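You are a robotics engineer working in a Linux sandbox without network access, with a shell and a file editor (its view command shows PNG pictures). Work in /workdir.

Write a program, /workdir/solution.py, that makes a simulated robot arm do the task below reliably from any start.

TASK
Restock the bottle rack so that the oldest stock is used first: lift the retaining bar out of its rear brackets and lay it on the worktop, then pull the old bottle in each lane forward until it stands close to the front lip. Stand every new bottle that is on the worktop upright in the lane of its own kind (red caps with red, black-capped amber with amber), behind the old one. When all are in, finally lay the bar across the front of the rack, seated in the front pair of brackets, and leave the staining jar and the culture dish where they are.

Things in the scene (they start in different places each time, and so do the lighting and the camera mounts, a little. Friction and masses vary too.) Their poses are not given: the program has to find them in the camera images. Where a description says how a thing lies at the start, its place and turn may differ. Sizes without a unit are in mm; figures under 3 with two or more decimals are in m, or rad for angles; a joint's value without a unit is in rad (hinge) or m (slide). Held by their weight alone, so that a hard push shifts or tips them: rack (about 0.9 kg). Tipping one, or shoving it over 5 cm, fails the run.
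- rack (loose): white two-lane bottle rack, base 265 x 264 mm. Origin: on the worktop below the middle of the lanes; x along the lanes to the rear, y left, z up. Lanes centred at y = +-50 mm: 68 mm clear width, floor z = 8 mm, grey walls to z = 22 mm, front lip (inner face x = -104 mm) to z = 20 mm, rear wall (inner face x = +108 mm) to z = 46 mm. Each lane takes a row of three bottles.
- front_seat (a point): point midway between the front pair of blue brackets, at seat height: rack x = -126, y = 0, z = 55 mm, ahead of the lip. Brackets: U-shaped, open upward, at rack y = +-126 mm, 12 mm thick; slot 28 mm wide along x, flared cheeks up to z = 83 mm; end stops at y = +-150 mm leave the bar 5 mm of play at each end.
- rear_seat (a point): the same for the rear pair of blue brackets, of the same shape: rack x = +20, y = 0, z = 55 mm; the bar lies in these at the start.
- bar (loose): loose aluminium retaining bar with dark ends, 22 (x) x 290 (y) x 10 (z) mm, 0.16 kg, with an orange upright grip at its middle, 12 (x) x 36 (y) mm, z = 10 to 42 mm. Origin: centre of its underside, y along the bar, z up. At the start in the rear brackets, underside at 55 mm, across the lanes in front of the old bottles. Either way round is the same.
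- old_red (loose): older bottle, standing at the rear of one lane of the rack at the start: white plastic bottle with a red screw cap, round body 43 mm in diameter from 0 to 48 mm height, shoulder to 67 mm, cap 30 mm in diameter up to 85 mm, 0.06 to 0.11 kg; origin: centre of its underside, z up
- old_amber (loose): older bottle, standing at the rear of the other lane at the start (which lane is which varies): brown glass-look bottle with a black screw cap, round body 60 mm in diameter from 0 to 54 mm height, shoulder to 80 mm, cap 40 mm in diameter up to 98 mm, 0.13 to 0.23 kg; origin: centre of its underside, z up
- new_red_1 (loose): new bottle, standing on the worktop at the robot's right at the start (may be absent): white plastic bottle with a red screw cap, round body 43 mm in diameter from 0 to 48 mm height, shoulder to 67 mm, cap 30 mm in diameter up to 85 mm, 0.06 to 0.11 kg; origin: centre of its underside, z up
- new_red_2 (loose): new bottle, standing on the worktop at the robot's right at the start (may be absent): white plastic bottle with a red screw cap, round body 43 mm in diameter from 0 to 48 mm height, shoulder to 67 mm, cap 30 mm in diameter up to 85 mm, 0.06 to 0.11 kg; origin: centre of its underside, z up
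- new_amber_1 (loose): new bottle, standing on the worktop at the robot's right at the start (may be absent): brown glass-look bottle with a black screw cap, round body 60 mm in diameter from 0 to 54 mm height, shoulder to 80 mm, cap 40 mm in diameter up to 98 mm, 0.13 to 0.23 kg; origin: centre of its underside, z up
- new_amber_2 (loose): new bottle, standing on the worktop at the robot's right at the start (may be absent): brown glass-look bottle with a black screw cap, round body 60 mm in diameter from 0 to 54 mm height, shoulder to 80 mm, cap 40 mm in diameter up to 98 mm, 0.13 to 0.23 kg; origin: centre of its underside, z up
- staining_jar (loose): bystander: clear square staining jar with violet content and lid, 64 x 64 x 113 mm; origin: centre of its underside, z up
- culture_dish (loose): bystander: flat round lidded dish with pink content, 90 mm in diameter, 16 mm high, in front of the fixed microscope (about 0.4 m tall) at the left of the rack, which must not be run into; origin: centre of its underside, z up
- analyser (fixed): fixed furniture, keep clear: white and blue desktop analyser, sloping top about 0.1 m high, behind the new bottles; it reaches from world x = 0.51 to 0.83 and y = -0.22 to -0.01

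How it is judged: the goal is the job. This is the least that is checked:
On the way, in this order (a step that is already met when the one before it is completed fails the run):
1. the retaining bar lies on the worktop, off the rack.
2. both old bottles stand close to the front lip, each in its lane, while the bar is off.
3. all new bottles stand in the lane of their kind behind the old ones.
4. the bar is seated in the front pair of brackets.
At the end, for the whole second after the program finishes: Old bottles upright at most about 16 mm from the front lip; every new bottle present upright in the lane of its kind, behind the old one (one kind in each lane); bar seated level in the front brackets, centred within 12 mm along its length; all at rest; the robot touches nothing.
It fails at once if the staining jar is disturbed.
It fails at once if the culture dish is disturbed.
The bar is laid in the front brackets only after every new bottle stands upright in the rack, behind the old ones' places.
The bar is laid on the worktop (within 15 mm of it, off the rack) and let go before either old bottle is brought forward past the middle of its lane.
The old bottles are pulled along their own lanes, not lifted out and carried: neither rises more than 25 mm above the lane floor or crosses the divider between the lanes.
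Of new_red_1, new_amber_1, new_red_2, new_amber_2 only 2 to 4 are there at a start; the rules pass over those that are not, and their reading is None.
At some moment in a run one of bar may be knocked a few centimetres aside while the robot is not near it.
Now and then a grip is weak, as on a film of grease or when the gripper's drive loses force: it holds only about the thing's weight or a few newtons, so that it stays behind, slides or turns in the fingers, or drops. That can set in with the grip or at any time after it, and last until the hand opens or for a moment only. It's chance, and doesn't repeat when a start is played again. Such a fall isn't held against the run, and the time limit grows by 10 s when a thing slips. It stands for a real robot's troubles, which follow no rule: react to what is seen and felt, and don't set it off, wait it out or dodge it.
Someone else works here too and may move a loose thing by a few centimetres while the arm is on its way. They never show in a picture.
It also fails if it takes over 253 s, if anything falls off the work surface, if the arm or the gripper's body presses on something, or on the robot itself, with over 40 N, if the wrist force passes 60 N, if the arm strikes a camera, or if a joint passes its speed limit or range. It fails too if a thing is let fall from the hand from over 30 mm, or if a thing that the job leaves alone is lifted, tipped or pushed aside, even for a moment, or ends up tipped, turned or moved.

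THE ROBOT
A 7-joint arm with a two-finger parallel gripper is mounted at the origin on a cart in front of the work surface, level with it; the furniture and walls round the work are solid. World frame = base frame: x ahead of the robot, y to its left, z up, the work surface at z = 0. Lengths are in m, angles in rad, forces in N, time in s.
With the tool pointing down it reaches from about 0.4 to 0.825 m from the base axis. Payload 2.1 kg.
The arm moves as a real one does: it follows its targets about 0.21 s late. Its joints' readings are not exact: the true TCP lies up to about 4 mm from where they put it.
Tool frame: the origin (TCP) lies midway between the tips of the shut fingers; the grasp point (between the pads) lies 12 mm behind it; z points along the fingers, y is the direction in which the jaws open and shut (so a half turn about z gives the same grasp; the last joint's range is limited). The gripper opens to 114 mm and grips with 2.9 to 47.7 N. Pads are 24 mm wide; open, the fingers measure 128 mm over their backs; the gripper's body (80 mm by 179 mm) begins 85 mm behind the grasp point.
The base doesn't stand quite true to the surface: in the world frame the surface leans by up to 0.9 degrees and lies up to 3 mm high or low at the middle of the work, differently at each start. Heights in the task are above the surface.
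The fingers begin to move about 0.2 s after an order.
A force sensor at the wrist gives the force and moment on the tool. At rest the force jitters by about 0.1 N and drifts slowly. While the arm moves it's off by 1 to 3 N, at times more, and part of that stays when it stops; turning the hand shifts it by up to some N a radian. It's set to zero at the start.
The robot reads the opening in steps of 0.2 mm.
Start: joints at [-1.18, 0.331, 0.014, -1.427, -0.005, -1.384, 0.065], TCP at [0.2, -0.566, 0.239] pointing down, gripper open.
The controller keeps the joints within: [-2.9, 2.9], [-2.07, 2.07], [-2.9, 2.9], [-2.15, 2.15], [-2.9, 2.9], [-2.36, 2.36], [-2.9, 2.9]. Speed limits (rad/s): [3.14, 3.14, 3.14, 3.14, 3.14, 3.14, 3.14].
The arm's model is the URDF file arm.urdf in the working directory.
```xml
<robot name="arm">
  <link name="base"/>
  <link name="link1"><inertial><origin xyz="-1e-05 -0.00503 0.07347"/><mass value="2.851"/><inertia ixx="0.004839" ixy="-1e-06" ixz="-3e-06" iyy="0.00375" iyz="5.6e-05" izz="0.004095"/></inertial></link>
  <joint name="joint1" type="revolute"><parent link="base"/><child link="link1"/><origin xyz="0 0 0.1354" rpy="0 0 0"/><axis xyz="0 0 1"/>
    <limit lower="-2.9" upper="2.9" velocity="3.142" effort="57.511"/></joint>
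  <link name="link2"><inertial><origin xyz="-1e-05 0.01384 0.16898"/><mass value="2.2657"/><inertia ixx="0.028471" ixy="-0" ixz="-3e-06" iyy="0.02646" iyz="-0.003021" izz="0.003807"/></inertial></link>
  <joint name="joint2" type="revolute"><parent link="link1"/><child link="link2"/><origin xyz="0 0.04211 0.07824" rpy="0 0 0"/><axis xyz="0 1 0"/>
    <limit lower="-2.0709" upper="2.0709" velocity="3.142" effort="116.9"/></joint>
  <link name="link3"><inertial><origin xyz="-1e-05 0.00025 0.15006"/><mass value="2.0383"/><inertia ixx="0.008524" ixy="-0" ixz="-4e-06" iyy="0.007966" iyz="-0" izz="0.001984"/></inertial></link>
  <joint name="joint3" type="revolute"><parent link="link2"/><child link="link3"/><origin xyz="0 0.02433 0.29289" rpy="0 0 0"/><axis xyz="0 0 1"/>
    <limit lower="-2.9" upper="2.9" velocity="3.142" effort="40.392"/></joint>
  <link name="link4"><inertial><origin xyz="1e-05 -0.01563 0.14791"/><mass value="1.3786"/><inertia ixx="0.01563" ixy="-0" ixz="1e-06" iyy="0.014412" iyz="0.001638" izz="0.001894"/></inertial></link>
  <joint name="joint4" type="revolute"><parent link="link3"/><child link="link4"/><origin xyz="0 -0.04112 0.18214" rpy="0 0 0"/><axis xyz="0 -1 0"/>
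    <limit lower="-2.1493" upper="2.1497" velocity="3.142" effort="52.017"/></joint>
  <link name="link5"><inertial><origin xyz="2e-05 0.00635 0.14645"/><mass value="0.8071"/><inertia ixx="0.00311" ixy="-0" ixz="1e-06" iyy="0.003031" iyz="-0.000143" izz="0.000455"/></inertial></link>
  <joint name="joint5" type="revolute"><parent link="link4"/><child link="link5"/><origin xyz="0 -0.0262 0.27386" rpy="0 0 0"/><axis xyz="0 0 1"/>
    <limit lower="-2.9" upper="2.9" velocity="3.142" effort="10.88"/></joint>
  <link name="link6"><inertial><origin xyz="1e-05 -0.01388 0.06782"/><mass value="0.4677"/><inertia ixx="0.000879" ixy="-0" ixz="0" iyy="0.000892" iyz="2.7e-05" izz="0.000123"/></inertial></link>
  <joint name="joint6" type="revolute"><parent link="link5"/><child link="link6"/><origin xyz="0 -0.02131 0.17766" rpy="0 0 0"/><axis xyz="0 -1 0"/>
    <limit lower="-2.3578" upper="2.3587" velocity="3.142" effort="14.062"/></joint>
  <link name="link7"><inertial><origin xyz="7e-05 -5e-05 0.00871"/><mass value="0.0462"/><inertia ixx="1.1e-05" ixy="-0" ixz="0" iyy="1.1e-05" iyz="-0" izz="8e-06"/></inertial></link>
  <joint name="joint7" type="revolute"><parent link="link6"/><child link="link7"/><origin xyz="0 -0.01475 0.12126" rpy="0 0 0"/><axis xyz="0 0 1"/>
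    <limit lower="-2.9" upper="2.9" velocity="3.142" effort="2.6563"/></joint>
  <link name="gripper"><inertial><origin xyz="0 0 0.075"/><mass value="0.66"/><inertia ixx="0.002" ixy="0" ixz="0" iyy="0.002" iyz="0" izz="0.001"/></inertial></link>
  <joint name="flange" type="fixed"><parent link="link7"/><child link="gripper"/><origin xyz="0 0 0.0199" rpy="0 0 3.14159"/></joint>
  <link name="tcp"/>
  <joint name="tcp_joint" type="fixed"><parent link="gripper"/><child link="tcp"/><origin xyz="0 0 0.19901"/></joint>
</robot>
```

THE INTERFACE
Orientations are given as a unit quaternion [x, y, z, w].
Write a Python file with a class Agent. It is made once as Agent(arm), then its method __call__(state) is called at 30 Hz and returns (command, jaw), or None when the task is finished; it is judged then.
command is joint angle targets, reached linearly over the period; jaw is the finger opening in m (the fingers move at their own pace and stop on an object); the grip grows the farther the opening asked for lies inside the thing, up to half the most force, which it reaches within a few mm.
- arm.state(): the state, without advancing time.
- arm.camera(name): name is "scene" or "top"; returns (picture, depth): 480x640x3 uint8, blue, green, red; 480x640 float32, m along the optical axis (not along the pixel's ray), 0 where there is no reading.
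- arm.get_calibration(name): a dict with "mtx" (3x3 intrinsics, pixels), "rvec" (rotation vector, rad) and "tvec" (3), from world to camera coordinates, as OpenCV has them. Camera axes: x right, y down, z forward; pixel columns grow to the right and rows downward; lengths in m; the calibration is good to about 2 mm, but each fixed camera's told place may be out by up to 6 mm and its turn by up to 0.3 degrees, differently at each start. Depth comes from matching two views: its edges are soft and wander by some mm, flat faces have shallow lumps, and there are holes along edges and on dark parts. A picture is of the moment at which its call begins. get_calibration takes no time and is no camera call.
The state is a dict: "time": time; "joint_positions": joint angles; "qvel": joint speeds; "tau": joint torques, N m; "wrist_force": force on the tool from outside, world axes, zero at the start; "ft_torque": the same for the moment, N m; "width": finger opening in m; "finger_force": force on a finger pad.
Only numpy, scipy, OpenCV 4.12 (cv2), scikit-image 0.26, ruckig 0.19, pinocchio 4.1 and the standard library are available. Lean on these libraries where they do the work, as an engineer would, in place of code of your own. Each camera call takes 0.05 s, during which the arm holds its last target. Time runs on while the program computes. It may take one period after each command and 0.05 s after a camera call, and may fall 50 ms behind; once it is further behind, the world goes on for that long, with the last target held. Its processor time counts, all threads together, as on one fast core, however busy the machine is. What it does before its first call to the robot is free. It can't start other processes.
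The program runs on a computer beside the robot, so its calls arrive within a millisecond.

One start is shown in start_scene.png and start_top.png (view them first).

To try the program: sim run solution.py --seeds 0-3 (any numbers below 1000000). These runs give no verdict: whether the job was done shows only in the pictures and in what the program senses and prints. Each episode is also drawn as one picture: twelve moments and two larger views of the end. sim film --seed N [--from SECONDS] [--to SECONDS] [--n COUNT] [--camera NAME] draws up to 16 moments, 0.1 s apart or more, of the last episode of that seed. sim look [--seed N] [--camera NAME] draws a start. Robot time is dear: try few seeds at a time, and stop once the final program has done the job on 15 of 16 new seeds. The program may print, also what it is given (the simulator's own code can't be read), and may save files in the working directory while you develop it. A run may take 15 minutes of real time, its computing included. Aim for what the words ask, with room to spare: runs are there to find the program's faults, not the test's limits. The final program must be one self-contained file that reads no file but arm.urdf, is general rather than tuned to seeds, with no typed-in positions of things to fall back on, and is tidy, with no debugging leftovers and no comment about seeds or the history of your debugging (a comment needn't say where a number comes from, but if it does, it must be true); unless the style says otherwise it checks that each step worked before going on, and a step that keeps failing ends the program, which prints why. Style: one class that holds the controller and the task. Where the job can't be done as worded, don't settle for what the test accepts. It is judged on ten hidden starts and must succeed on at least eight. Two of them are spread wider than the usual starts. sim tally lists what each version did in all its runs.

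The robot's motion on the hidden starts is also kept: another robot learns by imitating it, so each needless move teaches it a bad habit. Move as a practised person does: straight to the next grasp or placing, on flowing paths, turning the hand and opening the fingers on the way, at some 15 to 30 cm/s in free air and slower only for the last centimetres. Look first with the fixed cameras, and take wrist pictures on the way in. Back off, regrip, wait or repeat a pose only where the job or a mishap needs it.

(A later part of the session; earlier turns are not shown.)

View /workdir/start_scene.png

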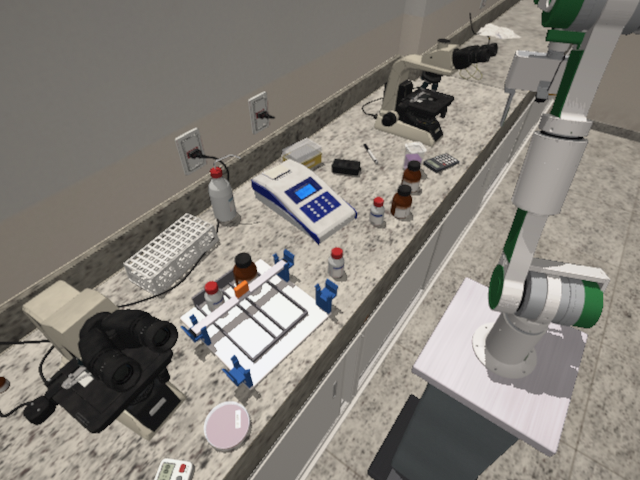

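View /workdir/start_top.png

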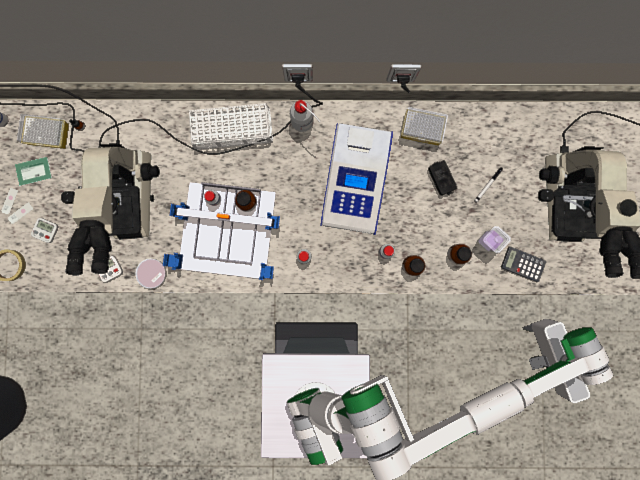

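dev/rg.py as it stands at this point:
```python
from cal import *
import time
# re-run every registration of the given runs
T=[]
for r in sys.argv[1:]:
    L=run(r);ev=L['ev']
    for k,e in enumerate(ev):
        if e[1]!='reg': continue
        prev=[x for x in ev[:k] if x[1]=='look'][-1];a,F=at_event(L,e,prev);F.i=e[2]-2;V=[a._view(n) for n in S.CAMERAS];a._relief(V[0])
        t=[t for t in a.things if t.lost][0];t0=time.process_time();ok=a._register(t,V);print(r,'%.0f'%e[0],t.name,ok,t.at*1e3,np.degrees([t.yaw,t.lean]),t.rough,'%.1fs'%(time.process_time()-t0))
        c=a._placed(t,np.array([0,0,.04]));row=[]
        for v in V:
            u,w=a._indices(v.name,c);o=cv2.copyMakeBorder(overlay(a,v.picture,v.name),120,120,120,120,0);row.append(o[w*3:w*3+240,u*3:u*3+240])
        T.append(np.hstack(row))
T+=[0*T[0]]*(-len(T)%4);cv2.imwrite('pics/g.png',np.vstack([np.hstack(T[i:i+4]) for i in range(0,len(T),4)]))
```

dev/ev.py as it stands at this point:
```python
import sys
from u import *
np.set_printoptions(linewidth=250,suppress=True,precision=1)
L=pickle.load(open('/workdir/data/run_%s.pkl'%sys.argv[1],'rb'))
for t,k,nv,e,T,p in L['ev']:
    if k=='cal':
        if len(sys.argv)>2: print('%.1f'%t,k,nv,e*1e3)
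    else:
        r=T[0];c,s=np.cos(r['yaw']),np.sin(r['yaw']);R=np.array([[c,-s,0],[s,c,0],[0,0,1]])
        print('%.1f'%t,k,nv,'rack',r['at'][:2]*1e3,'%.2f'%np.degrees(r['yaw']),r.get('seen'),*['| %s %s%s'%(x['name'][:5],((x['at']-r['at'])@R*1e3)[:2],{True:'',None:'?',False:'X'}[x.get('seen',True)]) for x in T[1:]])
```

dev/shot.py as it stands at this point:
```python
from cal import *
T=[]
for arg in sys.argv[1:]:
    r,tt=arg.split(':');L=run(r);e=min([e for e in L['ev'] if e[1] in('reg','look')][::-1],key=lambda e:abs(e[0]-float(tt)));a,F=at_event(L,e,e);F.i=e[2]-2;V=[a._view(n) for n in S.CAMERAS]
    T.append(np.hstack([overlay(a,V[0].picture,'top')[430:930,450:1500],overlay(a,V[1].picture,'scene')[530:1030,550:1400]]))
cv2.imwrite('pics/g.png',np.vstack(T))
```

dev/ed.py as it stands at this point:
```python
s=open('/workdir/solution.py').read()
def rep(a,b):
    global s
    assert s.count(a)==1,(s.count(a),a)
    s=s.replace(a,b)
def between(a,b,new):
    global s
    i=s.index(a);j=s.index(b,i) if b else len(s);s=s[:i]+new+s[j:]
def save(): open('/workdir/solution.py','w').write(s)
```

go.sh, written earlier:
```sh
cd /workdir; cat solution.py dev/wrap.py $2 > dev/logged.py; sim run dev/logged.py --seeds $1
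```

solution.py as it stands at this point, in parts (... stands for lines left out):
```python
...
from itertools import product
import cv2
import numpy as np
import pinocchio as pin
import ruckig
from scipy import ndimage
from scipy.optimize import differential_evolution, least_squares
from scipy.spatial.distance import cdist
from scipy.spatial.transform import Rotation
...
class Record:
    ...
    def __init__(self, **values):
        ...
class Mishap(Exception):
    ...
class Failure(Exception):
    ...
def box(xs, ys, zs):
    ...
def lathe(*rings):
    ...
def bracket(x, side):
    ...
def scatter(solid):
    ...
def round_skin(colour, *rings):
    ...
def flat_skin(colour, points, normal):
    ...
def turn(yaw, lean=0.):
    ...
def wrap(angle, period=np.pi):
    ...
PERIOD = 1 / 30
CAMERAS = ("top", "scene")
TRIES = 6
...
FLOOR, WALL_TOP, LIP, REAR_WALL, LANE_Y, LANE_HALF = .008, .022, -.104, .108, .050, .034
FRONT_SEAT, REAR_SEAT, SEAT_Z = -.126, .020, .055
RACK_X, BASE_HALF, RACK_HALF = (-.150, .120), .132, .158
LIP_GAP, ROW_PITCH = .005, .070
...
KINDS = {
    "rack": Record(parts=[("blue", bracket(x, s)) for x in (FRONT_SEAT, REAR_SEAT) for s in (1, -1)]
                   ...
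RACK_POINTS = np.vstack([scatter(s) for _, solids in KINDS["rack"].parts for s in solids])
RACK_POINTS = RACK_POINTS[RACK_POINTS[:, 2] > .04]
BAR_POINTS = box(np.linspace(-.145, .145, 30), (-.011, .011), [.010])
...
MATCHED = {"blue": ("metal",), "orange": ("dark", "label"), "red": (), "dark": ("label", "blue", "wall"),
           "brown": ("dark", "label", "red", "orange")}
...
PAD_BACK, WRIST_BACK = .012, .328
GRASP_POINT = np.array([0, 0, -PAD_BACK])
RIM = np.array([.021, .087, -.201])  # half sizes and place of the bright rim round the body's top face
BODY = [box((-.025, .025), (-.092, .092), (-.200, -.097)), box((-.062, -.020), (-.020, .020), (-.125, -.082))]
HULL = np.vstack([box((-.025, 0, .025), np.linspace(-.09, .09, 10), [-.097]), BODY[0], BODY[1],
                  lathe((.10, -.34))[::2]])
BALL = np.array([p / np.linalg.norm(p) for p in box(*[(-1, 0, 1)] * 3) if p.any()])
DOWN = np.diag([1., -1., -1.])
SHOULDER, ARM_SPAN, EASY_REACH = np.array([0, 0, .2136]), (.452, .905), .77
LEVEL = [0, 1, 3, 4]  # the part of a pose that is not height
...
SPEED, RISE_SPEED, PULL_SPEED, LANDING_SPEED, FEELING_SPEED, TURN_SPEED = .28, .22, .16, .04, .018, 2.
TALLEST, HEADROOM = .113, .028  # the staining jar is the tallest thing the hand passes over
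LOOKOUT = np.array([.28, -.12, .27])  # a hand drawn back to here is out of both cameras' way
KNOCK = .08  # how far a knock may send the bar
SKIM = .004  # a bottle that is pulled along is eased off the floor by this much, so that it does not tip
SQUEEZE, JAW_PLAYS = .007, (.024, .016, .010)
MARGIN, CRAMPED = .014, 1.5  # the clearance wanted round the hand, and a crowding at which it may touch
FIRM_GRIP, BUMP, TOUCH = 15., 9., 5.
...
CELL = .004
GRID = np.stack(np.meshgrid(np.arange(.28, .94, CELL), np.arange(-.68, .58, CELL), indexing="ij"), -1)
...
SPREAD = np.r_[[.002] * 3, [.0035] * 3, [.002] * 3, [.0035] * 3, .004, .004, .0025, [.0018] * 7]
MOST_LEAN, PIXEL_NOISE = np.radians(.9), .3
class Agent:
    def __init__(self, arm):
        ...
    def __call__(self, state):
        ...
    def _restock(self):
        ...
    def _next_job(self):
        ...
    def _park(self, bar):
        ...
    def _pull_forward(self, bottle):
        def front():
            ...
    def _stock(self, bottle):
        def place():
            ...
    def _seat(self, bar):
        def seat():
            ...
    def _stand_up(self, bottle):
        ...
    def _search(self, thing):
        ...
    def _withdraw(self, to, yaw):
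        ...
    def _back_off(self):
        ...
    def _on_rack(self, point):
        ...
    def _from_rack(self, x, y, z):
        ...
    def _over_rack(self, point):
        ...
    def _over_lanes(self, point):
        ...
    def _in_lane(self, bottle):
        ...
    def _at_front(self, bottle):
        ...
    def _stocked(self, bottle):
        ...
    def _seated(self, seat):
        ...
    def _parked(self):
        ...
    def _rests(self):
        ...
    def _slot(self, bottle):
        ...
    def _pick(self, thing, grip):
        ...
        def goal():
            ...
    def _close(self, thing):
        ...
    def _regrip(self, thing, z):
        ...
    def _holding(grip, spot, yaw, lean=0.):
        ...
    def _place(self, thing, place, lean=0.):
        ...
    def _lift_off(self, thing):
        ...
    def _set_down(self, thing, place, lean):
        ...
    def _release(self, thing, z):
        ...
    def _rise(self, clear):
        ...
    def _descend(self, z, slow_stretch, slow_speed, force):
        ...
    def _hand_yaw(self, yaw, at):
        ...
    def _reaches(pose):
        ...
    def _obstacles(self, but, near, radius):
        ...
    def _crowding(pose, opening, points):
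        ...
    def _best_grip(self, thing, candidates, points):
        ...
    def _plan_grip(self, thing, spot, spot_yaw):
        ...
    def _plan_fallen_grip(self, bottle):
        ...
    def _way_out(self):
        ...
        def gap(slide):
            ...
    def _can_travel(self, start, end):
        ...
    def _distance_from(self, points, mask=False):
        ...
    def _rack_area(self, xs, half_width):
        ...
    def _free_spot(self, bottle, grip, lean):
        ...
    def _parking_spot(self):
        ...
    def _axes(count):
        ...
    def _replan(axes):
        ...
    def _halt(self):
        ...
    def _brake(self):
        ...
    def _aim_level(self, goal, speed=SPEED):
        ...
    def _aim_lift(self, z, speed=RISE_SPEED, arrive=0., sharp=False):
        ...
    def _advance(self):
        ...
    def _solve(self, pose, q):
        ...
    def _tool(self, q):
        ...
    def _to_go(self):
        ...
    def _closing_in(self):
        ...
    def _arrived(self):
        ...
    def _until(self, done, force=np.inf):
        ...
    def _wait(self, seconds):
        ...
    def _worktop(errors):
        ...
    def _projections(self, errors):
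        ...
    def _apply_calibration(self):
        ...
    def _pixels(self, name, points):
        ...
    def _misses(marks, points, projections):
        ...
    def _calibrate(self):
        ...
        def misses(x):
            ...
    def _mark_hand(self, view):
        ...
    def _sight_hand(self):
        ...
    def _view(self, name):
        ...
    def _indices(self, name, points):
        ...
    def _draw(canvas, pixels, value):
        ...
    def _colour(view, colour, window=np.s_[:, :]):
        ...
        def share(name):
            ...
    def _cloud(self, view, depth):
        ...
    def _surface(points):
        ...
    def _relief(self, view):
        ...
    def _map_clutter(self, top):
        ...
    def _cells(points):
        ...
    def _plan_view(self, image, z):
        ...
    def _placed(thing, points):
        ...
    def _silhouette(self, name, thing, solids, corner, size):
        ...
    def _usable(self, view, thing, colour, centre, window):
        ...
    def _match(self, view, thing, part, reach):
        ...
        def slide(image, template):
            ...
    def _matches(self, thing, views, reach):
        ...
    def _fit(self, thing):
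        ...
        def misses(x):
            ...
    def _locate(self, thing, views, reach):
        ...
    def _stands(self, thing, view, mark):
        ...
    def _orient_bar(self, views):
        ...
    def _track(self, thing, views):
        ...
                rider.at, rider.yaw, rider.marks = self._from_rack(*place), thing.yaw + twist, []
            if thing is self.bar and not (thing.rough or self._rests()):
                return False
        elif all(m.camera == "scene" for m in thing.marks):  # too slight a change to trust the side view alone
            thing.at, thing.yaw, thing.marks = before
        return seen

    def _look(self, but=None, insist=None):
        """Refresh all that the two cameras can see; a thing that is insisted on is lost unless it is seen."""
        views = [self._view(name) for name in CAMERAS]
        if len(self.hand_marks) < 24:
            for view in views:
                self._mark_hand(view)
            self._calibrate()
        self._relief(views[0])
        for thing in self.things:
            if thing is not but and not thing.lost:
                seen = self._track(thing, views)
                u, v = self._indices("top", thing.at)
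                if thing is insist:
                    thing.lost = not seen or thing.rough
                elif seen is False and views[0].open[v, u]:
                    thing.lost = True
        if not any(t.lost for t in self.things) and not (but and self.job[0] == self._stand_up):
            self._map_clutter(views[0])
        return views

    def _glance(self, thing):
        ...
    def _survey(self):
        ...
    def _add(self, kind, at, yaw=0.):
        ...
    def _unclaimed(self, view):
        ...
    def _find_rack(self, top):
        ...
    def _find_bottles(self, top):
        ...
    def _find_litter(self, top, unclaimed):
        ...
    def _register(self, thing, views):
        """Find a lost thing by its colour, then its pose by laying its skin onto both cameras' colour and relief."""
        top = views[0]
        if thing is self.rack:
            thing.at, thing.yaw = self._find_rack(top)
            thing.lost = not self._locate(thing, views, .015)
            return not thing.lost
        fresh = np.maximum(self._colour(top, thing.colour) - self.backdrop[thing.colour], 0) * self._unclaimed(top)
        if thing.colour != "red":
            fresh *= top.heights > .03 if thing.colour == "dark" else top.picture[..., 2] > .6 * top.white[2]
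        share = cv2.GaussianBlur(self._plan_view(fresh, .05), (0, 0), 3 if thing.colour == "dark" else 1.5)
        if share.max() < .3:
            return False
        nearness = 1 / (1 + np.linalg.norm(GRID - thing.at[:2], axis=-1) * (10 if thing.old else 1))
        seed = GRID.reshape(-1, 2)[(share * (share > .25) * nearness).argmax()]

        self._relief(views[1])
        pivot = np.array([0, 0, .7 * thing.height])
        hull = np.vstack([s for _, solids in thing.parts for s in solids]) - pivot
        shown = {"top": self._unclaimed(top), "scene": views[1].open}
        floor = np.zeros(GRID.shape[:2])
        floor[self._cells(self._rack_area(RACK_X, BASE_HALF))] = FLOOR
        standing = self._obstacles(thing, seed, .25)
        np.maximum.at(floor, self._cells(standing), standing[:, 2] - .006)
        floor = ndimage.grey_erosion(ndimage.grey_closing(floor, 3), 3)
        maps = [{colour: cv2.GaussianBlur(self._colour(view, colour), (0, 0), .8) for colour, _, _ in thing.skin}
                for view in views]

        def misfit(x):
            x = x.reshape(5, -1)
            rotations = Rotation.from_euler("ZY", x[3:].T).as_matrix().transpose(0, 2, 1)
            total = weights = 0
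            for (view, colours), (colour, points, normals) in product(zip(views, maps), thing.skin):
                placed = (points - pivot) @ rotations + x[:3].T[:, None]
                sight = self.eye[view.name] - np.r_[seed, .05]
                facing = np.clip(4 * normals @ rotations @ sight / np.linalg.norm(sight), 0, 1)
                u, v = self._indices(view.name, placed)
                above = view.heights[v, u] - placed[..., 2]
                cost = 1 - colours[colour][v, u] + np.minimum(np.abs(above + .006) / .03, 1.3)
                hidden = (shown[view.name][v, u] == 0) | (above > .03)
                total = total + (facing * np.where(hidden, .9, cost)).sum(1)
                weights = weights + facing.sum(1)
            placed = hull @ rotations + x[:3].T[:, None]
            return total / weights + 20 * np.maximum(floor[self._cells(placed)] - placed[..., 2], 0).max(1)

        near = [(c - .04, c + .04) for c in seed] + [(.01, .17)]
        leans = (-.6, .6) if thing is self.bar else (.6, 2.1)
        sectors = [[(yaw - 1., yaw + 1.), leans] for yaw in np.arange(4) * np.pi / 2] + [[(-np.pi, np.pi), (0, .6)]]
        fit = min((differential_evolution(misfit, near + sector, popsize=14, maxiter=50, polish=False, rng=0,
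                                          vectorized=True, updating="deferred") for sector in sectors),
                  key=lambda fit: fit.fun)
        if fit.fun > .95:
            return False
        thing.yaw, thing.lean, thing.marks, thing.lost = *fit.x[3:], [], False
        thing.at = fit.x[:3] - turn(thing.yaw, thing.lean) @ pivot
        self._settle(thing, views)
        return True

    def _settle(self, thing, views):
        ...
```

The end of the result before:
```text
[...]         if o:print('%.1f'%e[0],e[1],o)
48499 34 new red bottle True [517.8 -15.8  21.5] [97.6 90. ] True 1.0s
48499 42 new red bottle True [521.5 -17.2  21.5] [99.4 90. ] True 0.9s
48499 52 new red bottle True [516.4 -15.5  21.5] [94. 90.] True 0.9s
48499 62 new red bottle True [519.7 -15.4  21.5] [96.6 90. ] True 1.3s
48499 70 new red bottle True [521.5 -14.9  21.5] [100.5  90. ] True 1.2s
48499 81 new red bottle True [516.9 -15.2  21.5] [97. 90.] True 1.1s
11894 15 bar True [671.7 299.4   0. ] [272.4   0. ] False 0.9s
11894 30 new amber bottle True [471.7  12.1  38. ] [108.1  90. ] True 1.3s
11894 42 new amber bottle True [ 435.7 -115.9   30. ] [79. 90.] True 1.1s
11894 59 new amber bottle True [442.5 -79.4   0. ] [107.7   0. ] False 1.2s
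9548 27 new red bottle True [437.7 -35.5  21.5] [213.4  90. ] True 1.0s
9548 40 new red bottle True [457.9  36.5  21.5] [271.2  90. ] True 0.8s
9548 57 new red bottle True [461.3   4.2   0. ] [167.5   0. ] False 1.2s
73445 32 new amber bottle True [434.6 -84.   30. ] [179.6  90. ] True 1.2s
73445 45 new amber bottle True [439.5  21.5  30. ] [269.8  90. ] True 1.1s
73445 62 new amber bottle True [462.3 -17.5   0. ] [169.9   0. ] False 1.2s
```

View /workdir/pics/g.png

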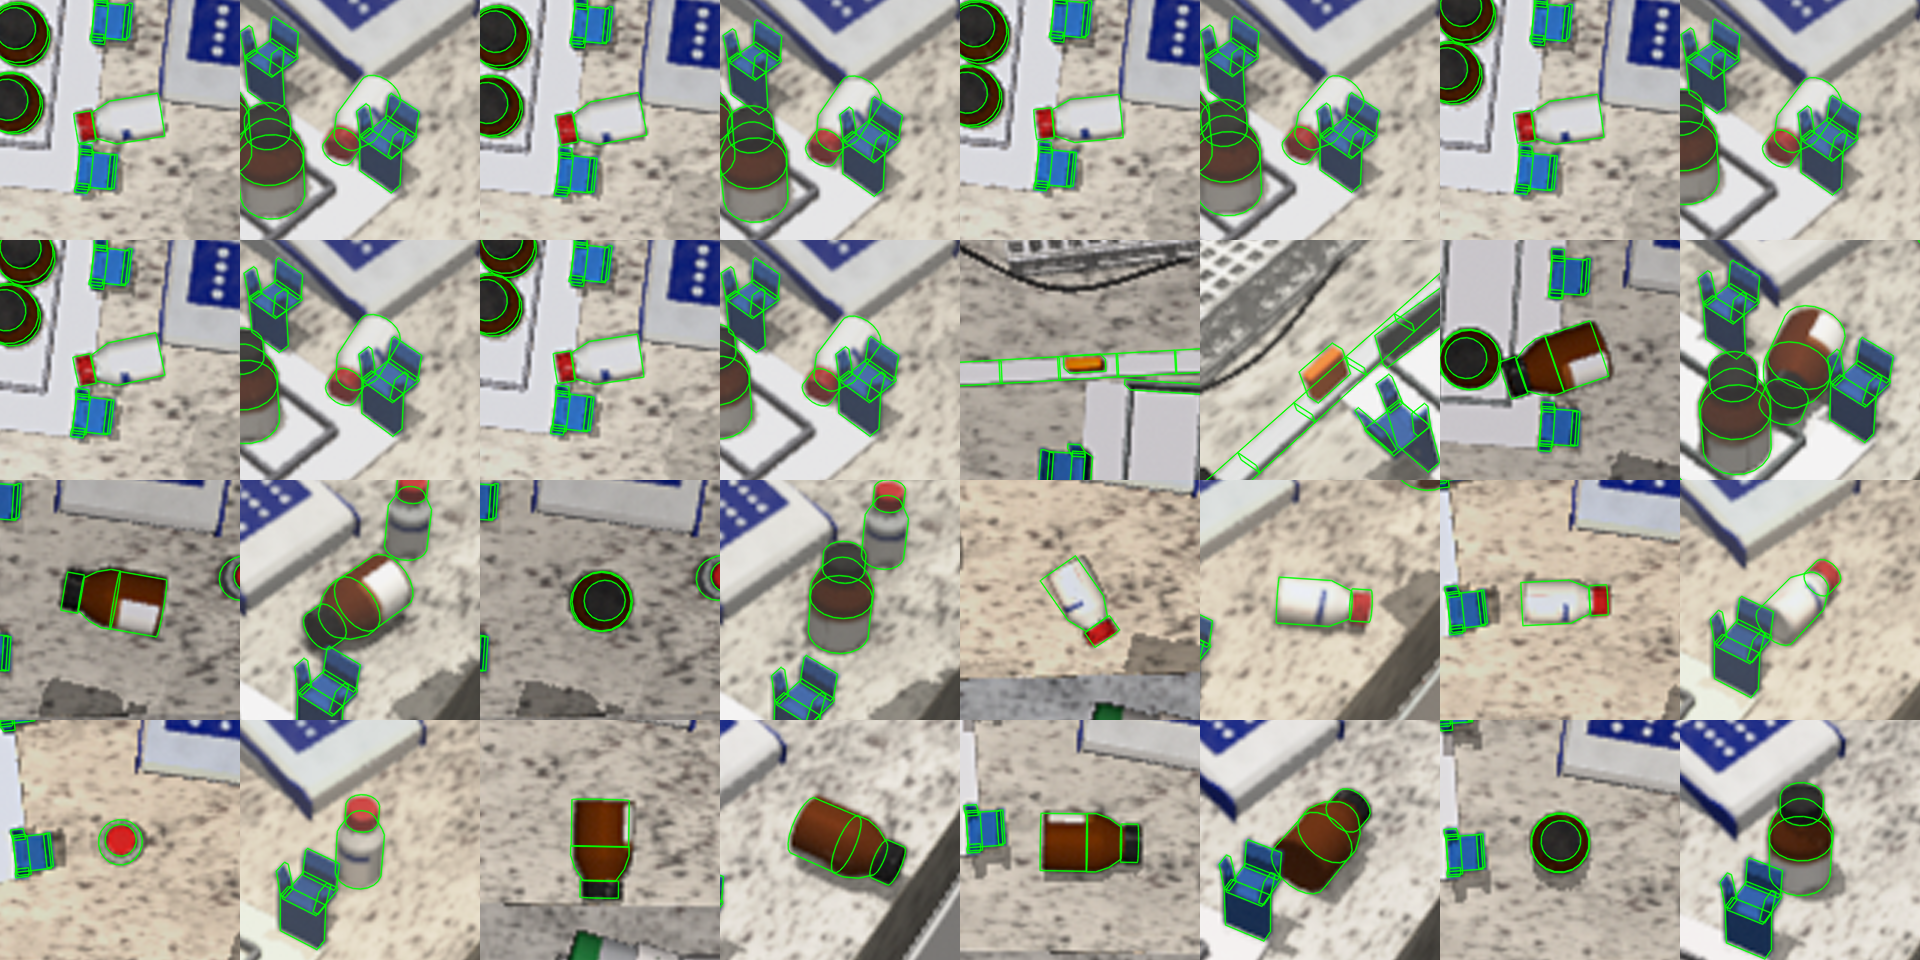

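```bash
cd /workdir; sed -i 's/np.where(hidden, .9, cost)/np.where(hidden, 1., cost)/; s/if fit.fun > .95:/if fit.fun > 1.05:/' solution.py; python3 dev/rg.py 48499 11894 | cut -c1-90; python3 dev/ev.py 11894 | head -8 | cut -c1-120; python3 dev/shot.py 11894:11.5 11894:13.5 
```

View /workdir/pics/g.png

```text
48499 34 new red bottle True [518.5 -16.1  21.5] [97.7 90. ] True 1.1s
48499 42 new red bottle True [517.6 -15.2  21.5] [97.3 90. ] True 1.1s
48499 52 new red bottle True [518.4 -16.   21.5] [95.5 90. ] True 0.8s
48499 62 new red bottle True [519.8 -15.5  21.5] [96.7 90. ] True 1.1s
48499 70 new red bottle True [521.3 -14.7  21.5] [100.4  90. ] True 0.9s
48499 81 new red bottle True [517.9 -15.5  21.5] [97.5 90. ] True 1.3s
11894 15 bar True [671.7 299.4   0. ] [273.   0.] False 1.2s
11894 30 new amber bottle True [471.3  11.5  38. ] [107.4  90. ] True 1.5s
11894 42 new amber bottle True [ 435.3 -115.4   30. ] [78.9 90. ] True 1.1s
11894 59 new amber bottle True [442.5 -79.2   0. ] [110.   0.] False 1.3s
3.7 check 9 rack [532.8 179.2] -4.71 True | bar [19.5  3.8]? | new r [ -38.  -381.9] | old r [73.8 51.3] | new a [ -84.5
4.6 look 11 rack [533.6 178.6] -4.79 True | bar [19.2  4.1]? | new r [ -37.8 -381.7] | old r [73.5 51.8] | new a [ -84.2
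7.6 look 13 rack [533.5 178.6] -4.79 True | bar [160.8 123.3]? | new r [ -37.7 -381.6] | old r [73.5 52. ] | new a [ -83
9.3 check 14 rack [533.5 178.6] -4.79 True | bar [160.8 123.3]? | new r [ -37.7 -381.6] | old r [73.5 52. ] | new a [ -8
10.4 look 16 rack [533.5 178.6] -4.77 True | bar [160.8 123.2] | new r [ -37.9 -381.7] | old r [73.7 52. ] | new a [ -84
12.4 look 18 rack [533.2 179.2] -4.61 True | bar [161.5 122.2]X | new r [ -38.5 -382.2] | old r [-77.   49.6] | new a [ 
15.3 look 20 rack [532.9 178.9] -4.63 True | bar [161.7 122.6]X | new r [ -38.3 -381.9] | old r [-76.9  51.8] | new a [ 
15.3 reg 20 rack [532.9 178.9] -4.63 True | bar [128.5 131.3]X | new r [ -38.3 -381.9] | old r [-76.9  51.8] | new a [ -
```

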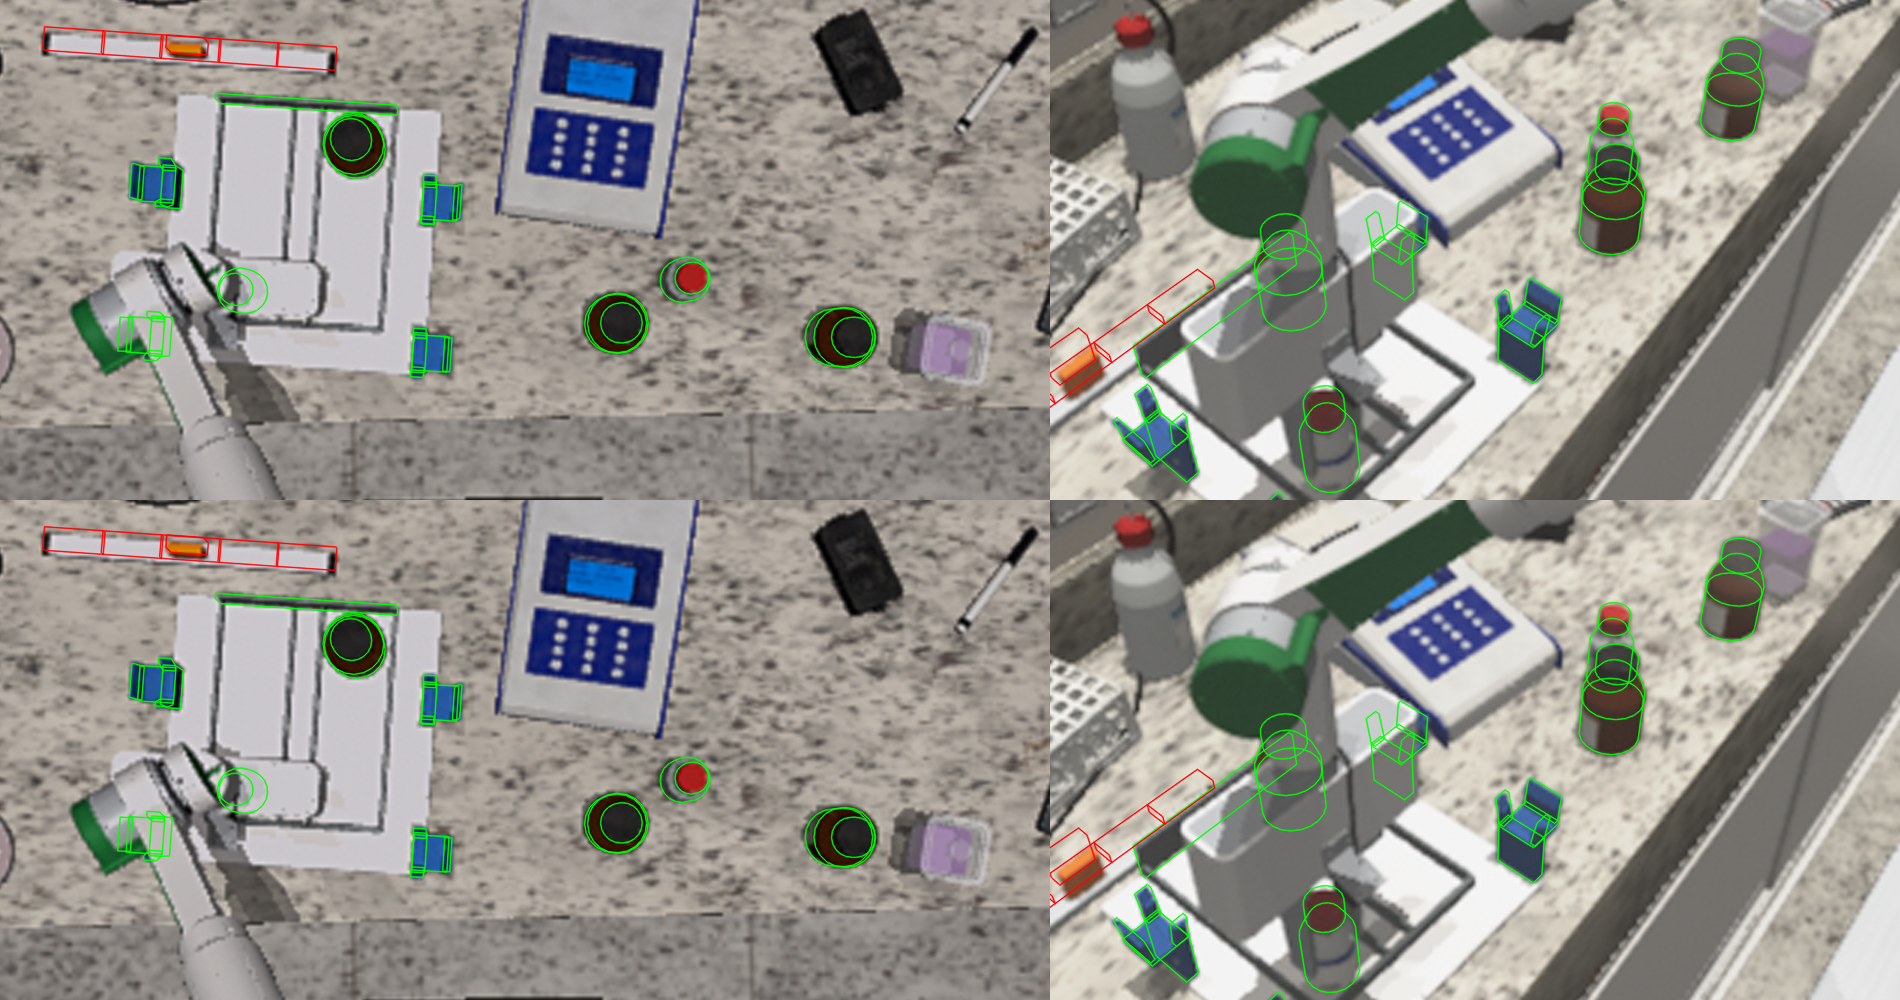

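```bash
cd /workdir/dev; python3 - <<'E'
from ed import *
rep("def _look(self, but=None, insist=None):","def _look(self, but=None, insist=None, again=True):")
rep('''                elif seen is False and views[0].open[v, u]:
                    thing.lost = True
''','''                elif seen is False and views[0].open[v, u]:
                    if again:  # it may have been on the move
                        return self._look(but, insist, again=False)
                    thing.lost = True
''')
save()
E
cd ..; bash dev/go.sh 4,9 dev/drop1.py; (cat dev/drop.py; echo "SALT=0;WHICH=[1,9]") > dev/drop2.py; bash dev/go.sh 23-25 dev/drop2.py
```

```text
seed 4: ran (90.23 s, 4.58 s of it while the program computed)
  peaks (forces smoothed over 0.04 s; joint_speed as a share of its limit): {'wrist_N': 13.4, 'joint_speed': 0.58}
  printed:
    forced drop new red bottle 30.4 frac 0.35
    30.9 s, new red bottle: it slipped from the fingers
    reg True [505.8 -25.6  21.5] [86.6 90. ] True 
    38.7 s, new red bottle: the fingers met something on the way down
    reg True [504.4 -22.4  21.5] [89. 90.] True 
    reg True [401.3 -34.9  21.5] [-5. 90.] True 
    reg True [442.1 -39.4   0. ] [113.4   0. ] False 
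    Done: the rack is restocked and the bar is seated in front.
    /workdir/data/run_48499.pkl
       bar [-125.4    0.3   55. ] True 
       new red bottle [-8.1 52.6  8. ] True 
       old red bottle [-77.   50.9   8. ] True 
       new amber bottle [ -0.3 -48.7   8. ] True 
       old amber bottle [-68.3 -48.9   8. ] True 
seed 9: ran (87.84 s, 3.74 s of it while the program computed)
  peaks (forces smoothed over 0.04 s; joint_speed as a share of its limit): {'wrist_N': 5.44, 'joint_speed': 0.67}; upsets: ['new_red_2 was moved 22 mm at 2.5 s', 'bar knocked at 41.4 s']
  printed:
    forced drop new amber bottle 28.4 frac 0.29
    29.0 s, new amber bottle: it slipped from the fingers
    reg True [424.6 -38.9  30. ] [167.1  90. ] True 
    reg True [470.3 -20.6  30. ] [253.  90.] True 
    reg True [438.3 -81.7   0. ] [116.8   0. ] False 
    Done: the rack is restocked and the bar is seated in front.
    /workdir/data/run_73445.pkl
       bar [-125.5    0.9   55. ] True 
       new red bottle [ -7.7 -49.3   8. ] True 
       old red bottle [-76.8 -48.2   8. ] True 
       new amber bottle [ 0.3 51.3  8. ] True 
       new amber bottle [68.6 51.3  8. ] True 
       old amber bottle [-69.5  50.    8. ] True 
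seed 4 drawn, picture: /workdir/pics/film_85_4.png
seed 9 drawn, picture: /workdir/pics/film_85_9.png
2 run
seed 23: ran (105.44 s, 3.81 s of it while the program computed)
  peaks (forces smoothed over 0.04 s; joint_speed as a share of its limit): {'wrist_N': 25.13, 'joint_speed': 0.76}; upsets: ['new_red_1 was moved 27 mm at 1.5 s', 'bar knocked at 32.9 s']
  printed:
    forced drop bar 38.6 frac 0.85
    39.2 s, bar: it slipped from the fingers
    reg True [443.4 267.5   7.9] [-127.8    0.1] True 
    48.6 s, bar: the fingers met something on the way down
    reg True [441.9 269.3   8.1] [51.1 -0.1] True 
    58.5 s, bar: the fingers met something on the way down
    reg True [434.6 261.8   7.9] [51.8  0. ] True 
    68.3 s, bar: the fingers met something on the way down
    reg True [414.7 271.3   6.6] [230.1   2.7] True 
    87.0 s, old red bottle: something else needs seeing to first
    reg True [457.  -93.1   0.6] [84.7  0.2] True 
    94.6 s, old red bottle: something else needs seeing to first
    reg True [456.7 -93.7   0.1] [84.9 -0. ] True 
    102.3 s, old red bottle: something else needs seeing to first
    Stopped: the step 'search' keeps failing for the bar.
    /workdir/data/run_15525.pkl
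       bar [ -67.  -342.6    0.1] False LOST
       new red bottle [-8.8 51.7  8. ] True 
       new red bottle [59.1 51.   8. ] True 
       old red bottle [-54.   55.2   8. ] True 
       old amber bottle [-69.2 -47.4   8. ] True 
seed 24: ran (84.83 s, 2.15 s of it while the program computed)
  peaks (forces smoothed over 0.04 s; joint_speed as a share of its limit): {'wrist_N': 5.04, 'joint_speed': 0.5}; upsets: ['new_red_1 was moved 35 mm at 1.4 s', 'bar knocked at 40.3 s']
  printed:
    36.0 s, new red bottle: the grip is weak, so it is renewed
    forced drop bar 56.6 frac 0.89
    57.2 s, bar: it slipped from the fingers
    reg True [472.2 135.   11.5] [-48.8  -4.3] True 
    Done: the rack is restocked and the bar is seated in front.
    /workdir/data/run_35240.pkl
       bar [-125.5    1.7   55. ] True 
       new red bottle [ 59.9 -49.    8. ] True 
       new red bottle [ -7.5 -48.8   8. ] True 
       old red bottle [-78.1 -49.3   8. ] True 
       new amber bottle [ 0.1 51.4  8. ] True 
       new amber bottle [69.5 50.7  8. ] True 
       old amber bottle [-68.6  50.6   8. ] True 
seed 25: ran (89.34 s, 3.73 s of it while the program computed)
  peaks (forces smoothed over 0.04 s; joint_speed as a share of its limit): {'wrist_N': 11.09, 'joint_speed': 0.62}
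  printed:
    forced drop bar 36.1 frac 0.41
    36.6 s, bar: it slipped from the fingers
    reg True [585.3 235.6   6.7] [96.2 -0. ] True 
    45.4 s, bar: the fingers met something on the way down
    reg True [583.6 239.8   7.4] [278.6  -0. ] True 
    54.9 s, bar: the fingers met something on the way down
    reg True [583.5 235.5   7.8] [277.2  -0.2] True 
    64.4 s, bar: the fingers met something on the way down
    reg True [583.  243.3   8. ] [-82.6   0.1] True 
    73.9 s, bar: the fingers met something on the way down
    reg True [582.1 240.3   8.3] [98.1  0.1] True 
    83.5 s, bar: the fingers met something on the way down
    reg True [583.  239.1   8.2] [280.4   0.1] True 
    Stopped: the step 'seat' keeps failing for the bar.
    /workdir/data/run_88616.pkl
       bar [ 66.3 -30.5   8.2] True 
       new red bottle [ -9.1 -47.2   8. ] True 
       old red bottle [-77.5 -48.9   8. ] True 
       new amber bottle [-9.4 51.4  8. ] True 
       old amber bottle [-69.6  50.6   8. ] True 
seed 23 drawn, picture: /workdir/pics/film_88_23.png
seed 24 drawn, picture: /workdir/pics/film_88_24.png
seed 25 drawn, picture: /workdir/pics/film_88_25.png
3 run
```

```bash
cd /workdir; python3 dev/shot.py 15525:42 15525:82 15525:90 88616:40; python3 dev/ev.py 15525 | tail -18 | cut -c1-170
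```

View /workdir/pics/g.png

```text
78.3 look 61 rack [563.2 238.7] -6.68 True | bar [-151.4   15.1] | new r [-9.1 51.3] | new r [58.9 51.6] | old r [-54.3  50.9] | old a [-68.8 -46.4]
83.5 look 63 rack [563.2 238.8] -6.71 True | bar [ -73.3 -361.7] | new r [-9.1 51.3] | new r [58.9 51.5] | old r [-54.2  50.8] | old a [-69.3 -47.9]
85.8 check 64 rack [563.2 238.8] -6.71 True | bar [ -73.3 -361.7] | new r [-9.1 51.3] | new r [58.9 51.5] | old r [-54.2  50.8] | old a [-69.3 -47.9]
87.0 look 68 rack [562.9 238.6] -6.69 True | bar [ -73.2 -361.4]X | new r [-8.8 51.5]? | new r [59.1 51.3] | old r [-53.9  51. ] | old a [-69.5 -47.7]
87.0 look 68 rack [562.9 238.6] -6.69 True | bar [ -73.2 -361.4]X | new r [-8.8 51.5]? | new r [59.1 51.3] | old r [-53.9  51. ] | old a [-69.5 -47.7]
88.5 look 70 rack [562.9 238.8] -6.65 True | bar [ -73.4 -361.6]X | new r [-8.7 51.3] | new r [59.3 50.9] | old r [-53.8  50.9] | old a [-69.1 -47.6]
91.1 look 72 rack [563.1 238.8] -6.72 True | bar [ -73.2 -361.7]X | new r [-9.  51.3] | new r [59.  51.6] | old r [-54.2  53.1] | old a [-69.1 -48. ]
91.1 reg 72 rack [563.1 238.8] -6.72 True | bar [ -66.6 -342. ]X | new r [-9.  51.3] | new r [59.  51.6] | old r [-54.2  53.1] | old a [-69.1 -48. ]
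93.5 check 73 rack [563.1 238.8] -6.72 True | bar [ -66.6 -342. ]X | new r [-9.  51.3] | new r [59.  51.6] | old r [-54.2  53.1] | old a [-69.1 -48. ]
94.6 look 77 rack [562.9 238.5] -6.69 True | bar [ -66.5 -341.7]X | new r [-10.1  51.6] | new r [59.1 51.5] | old r [-53.9  53.4] | old a [-69.5 -47.6]
94.6 look 77 rack [562.9 238.5] -6.69 True | bar [ -66.5 -341.7]X | new r [-10.1  51.6] | new r [59.1 51.5] | old r [-53.9  53.4] | old a [-69.5 -47.6]
96.1 look 79 rack [562.9 238.8] -6.64 True | bar [ -66.8 -341.9]X | new r [-8.7 51.7] | new r [59.1 51. ] | old r [-53.9  53.2] | old a [-69.1 -47.5]
98.7 look 81 rack [563.1 238.8] -6.72 True | bar [ -66.6 -342. ]X | new r [-9.  51.3] | new r [59.  51.6] | old r [-54.3  55.1] | old a [-69. -48.]
98.7 reg 81 rack [563.1 238.8] -6.72 True | bar [ -66.8 -342.7]X | new r [-9.  51.3] | new r [59.  51.6] | old r [-54.3  55.1] | old a [-69. -48.]
101.2 check 82 rack [563.1 238.8] -6.72 True | bar [ -66.8 -342.7]X | new r [-9.  51.3] | new r [59.  51.6] | old r [-54.3  55.1] | old a [-69. -48.]
102.3 look 86 rack [562.9 238.5] -6.70 True | bar [ -66.7 -342.4]X | new r [-9.8 51.7] | new r [59.1 51.4] | old r [-54.1  55.4] | old a [-69.5 -47.7]
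102.3 look 86 rack [562.9 238.5] -6.70 True | bar [ -66.7 -342.4]X | new r [-9.8 51.7] | new r [59.1 51.4] | old r [-54.1  55.4] | old a [-69.5 -47.7]
103.8 look 88 rack [562.9 238.8] -6.65 True | bar [ -67.  -342.6]X | new r [-8.8 51.7] | new r [59.1 51. ] | old r [-54.   55.2] | old a [-69.2 -47.4]
```

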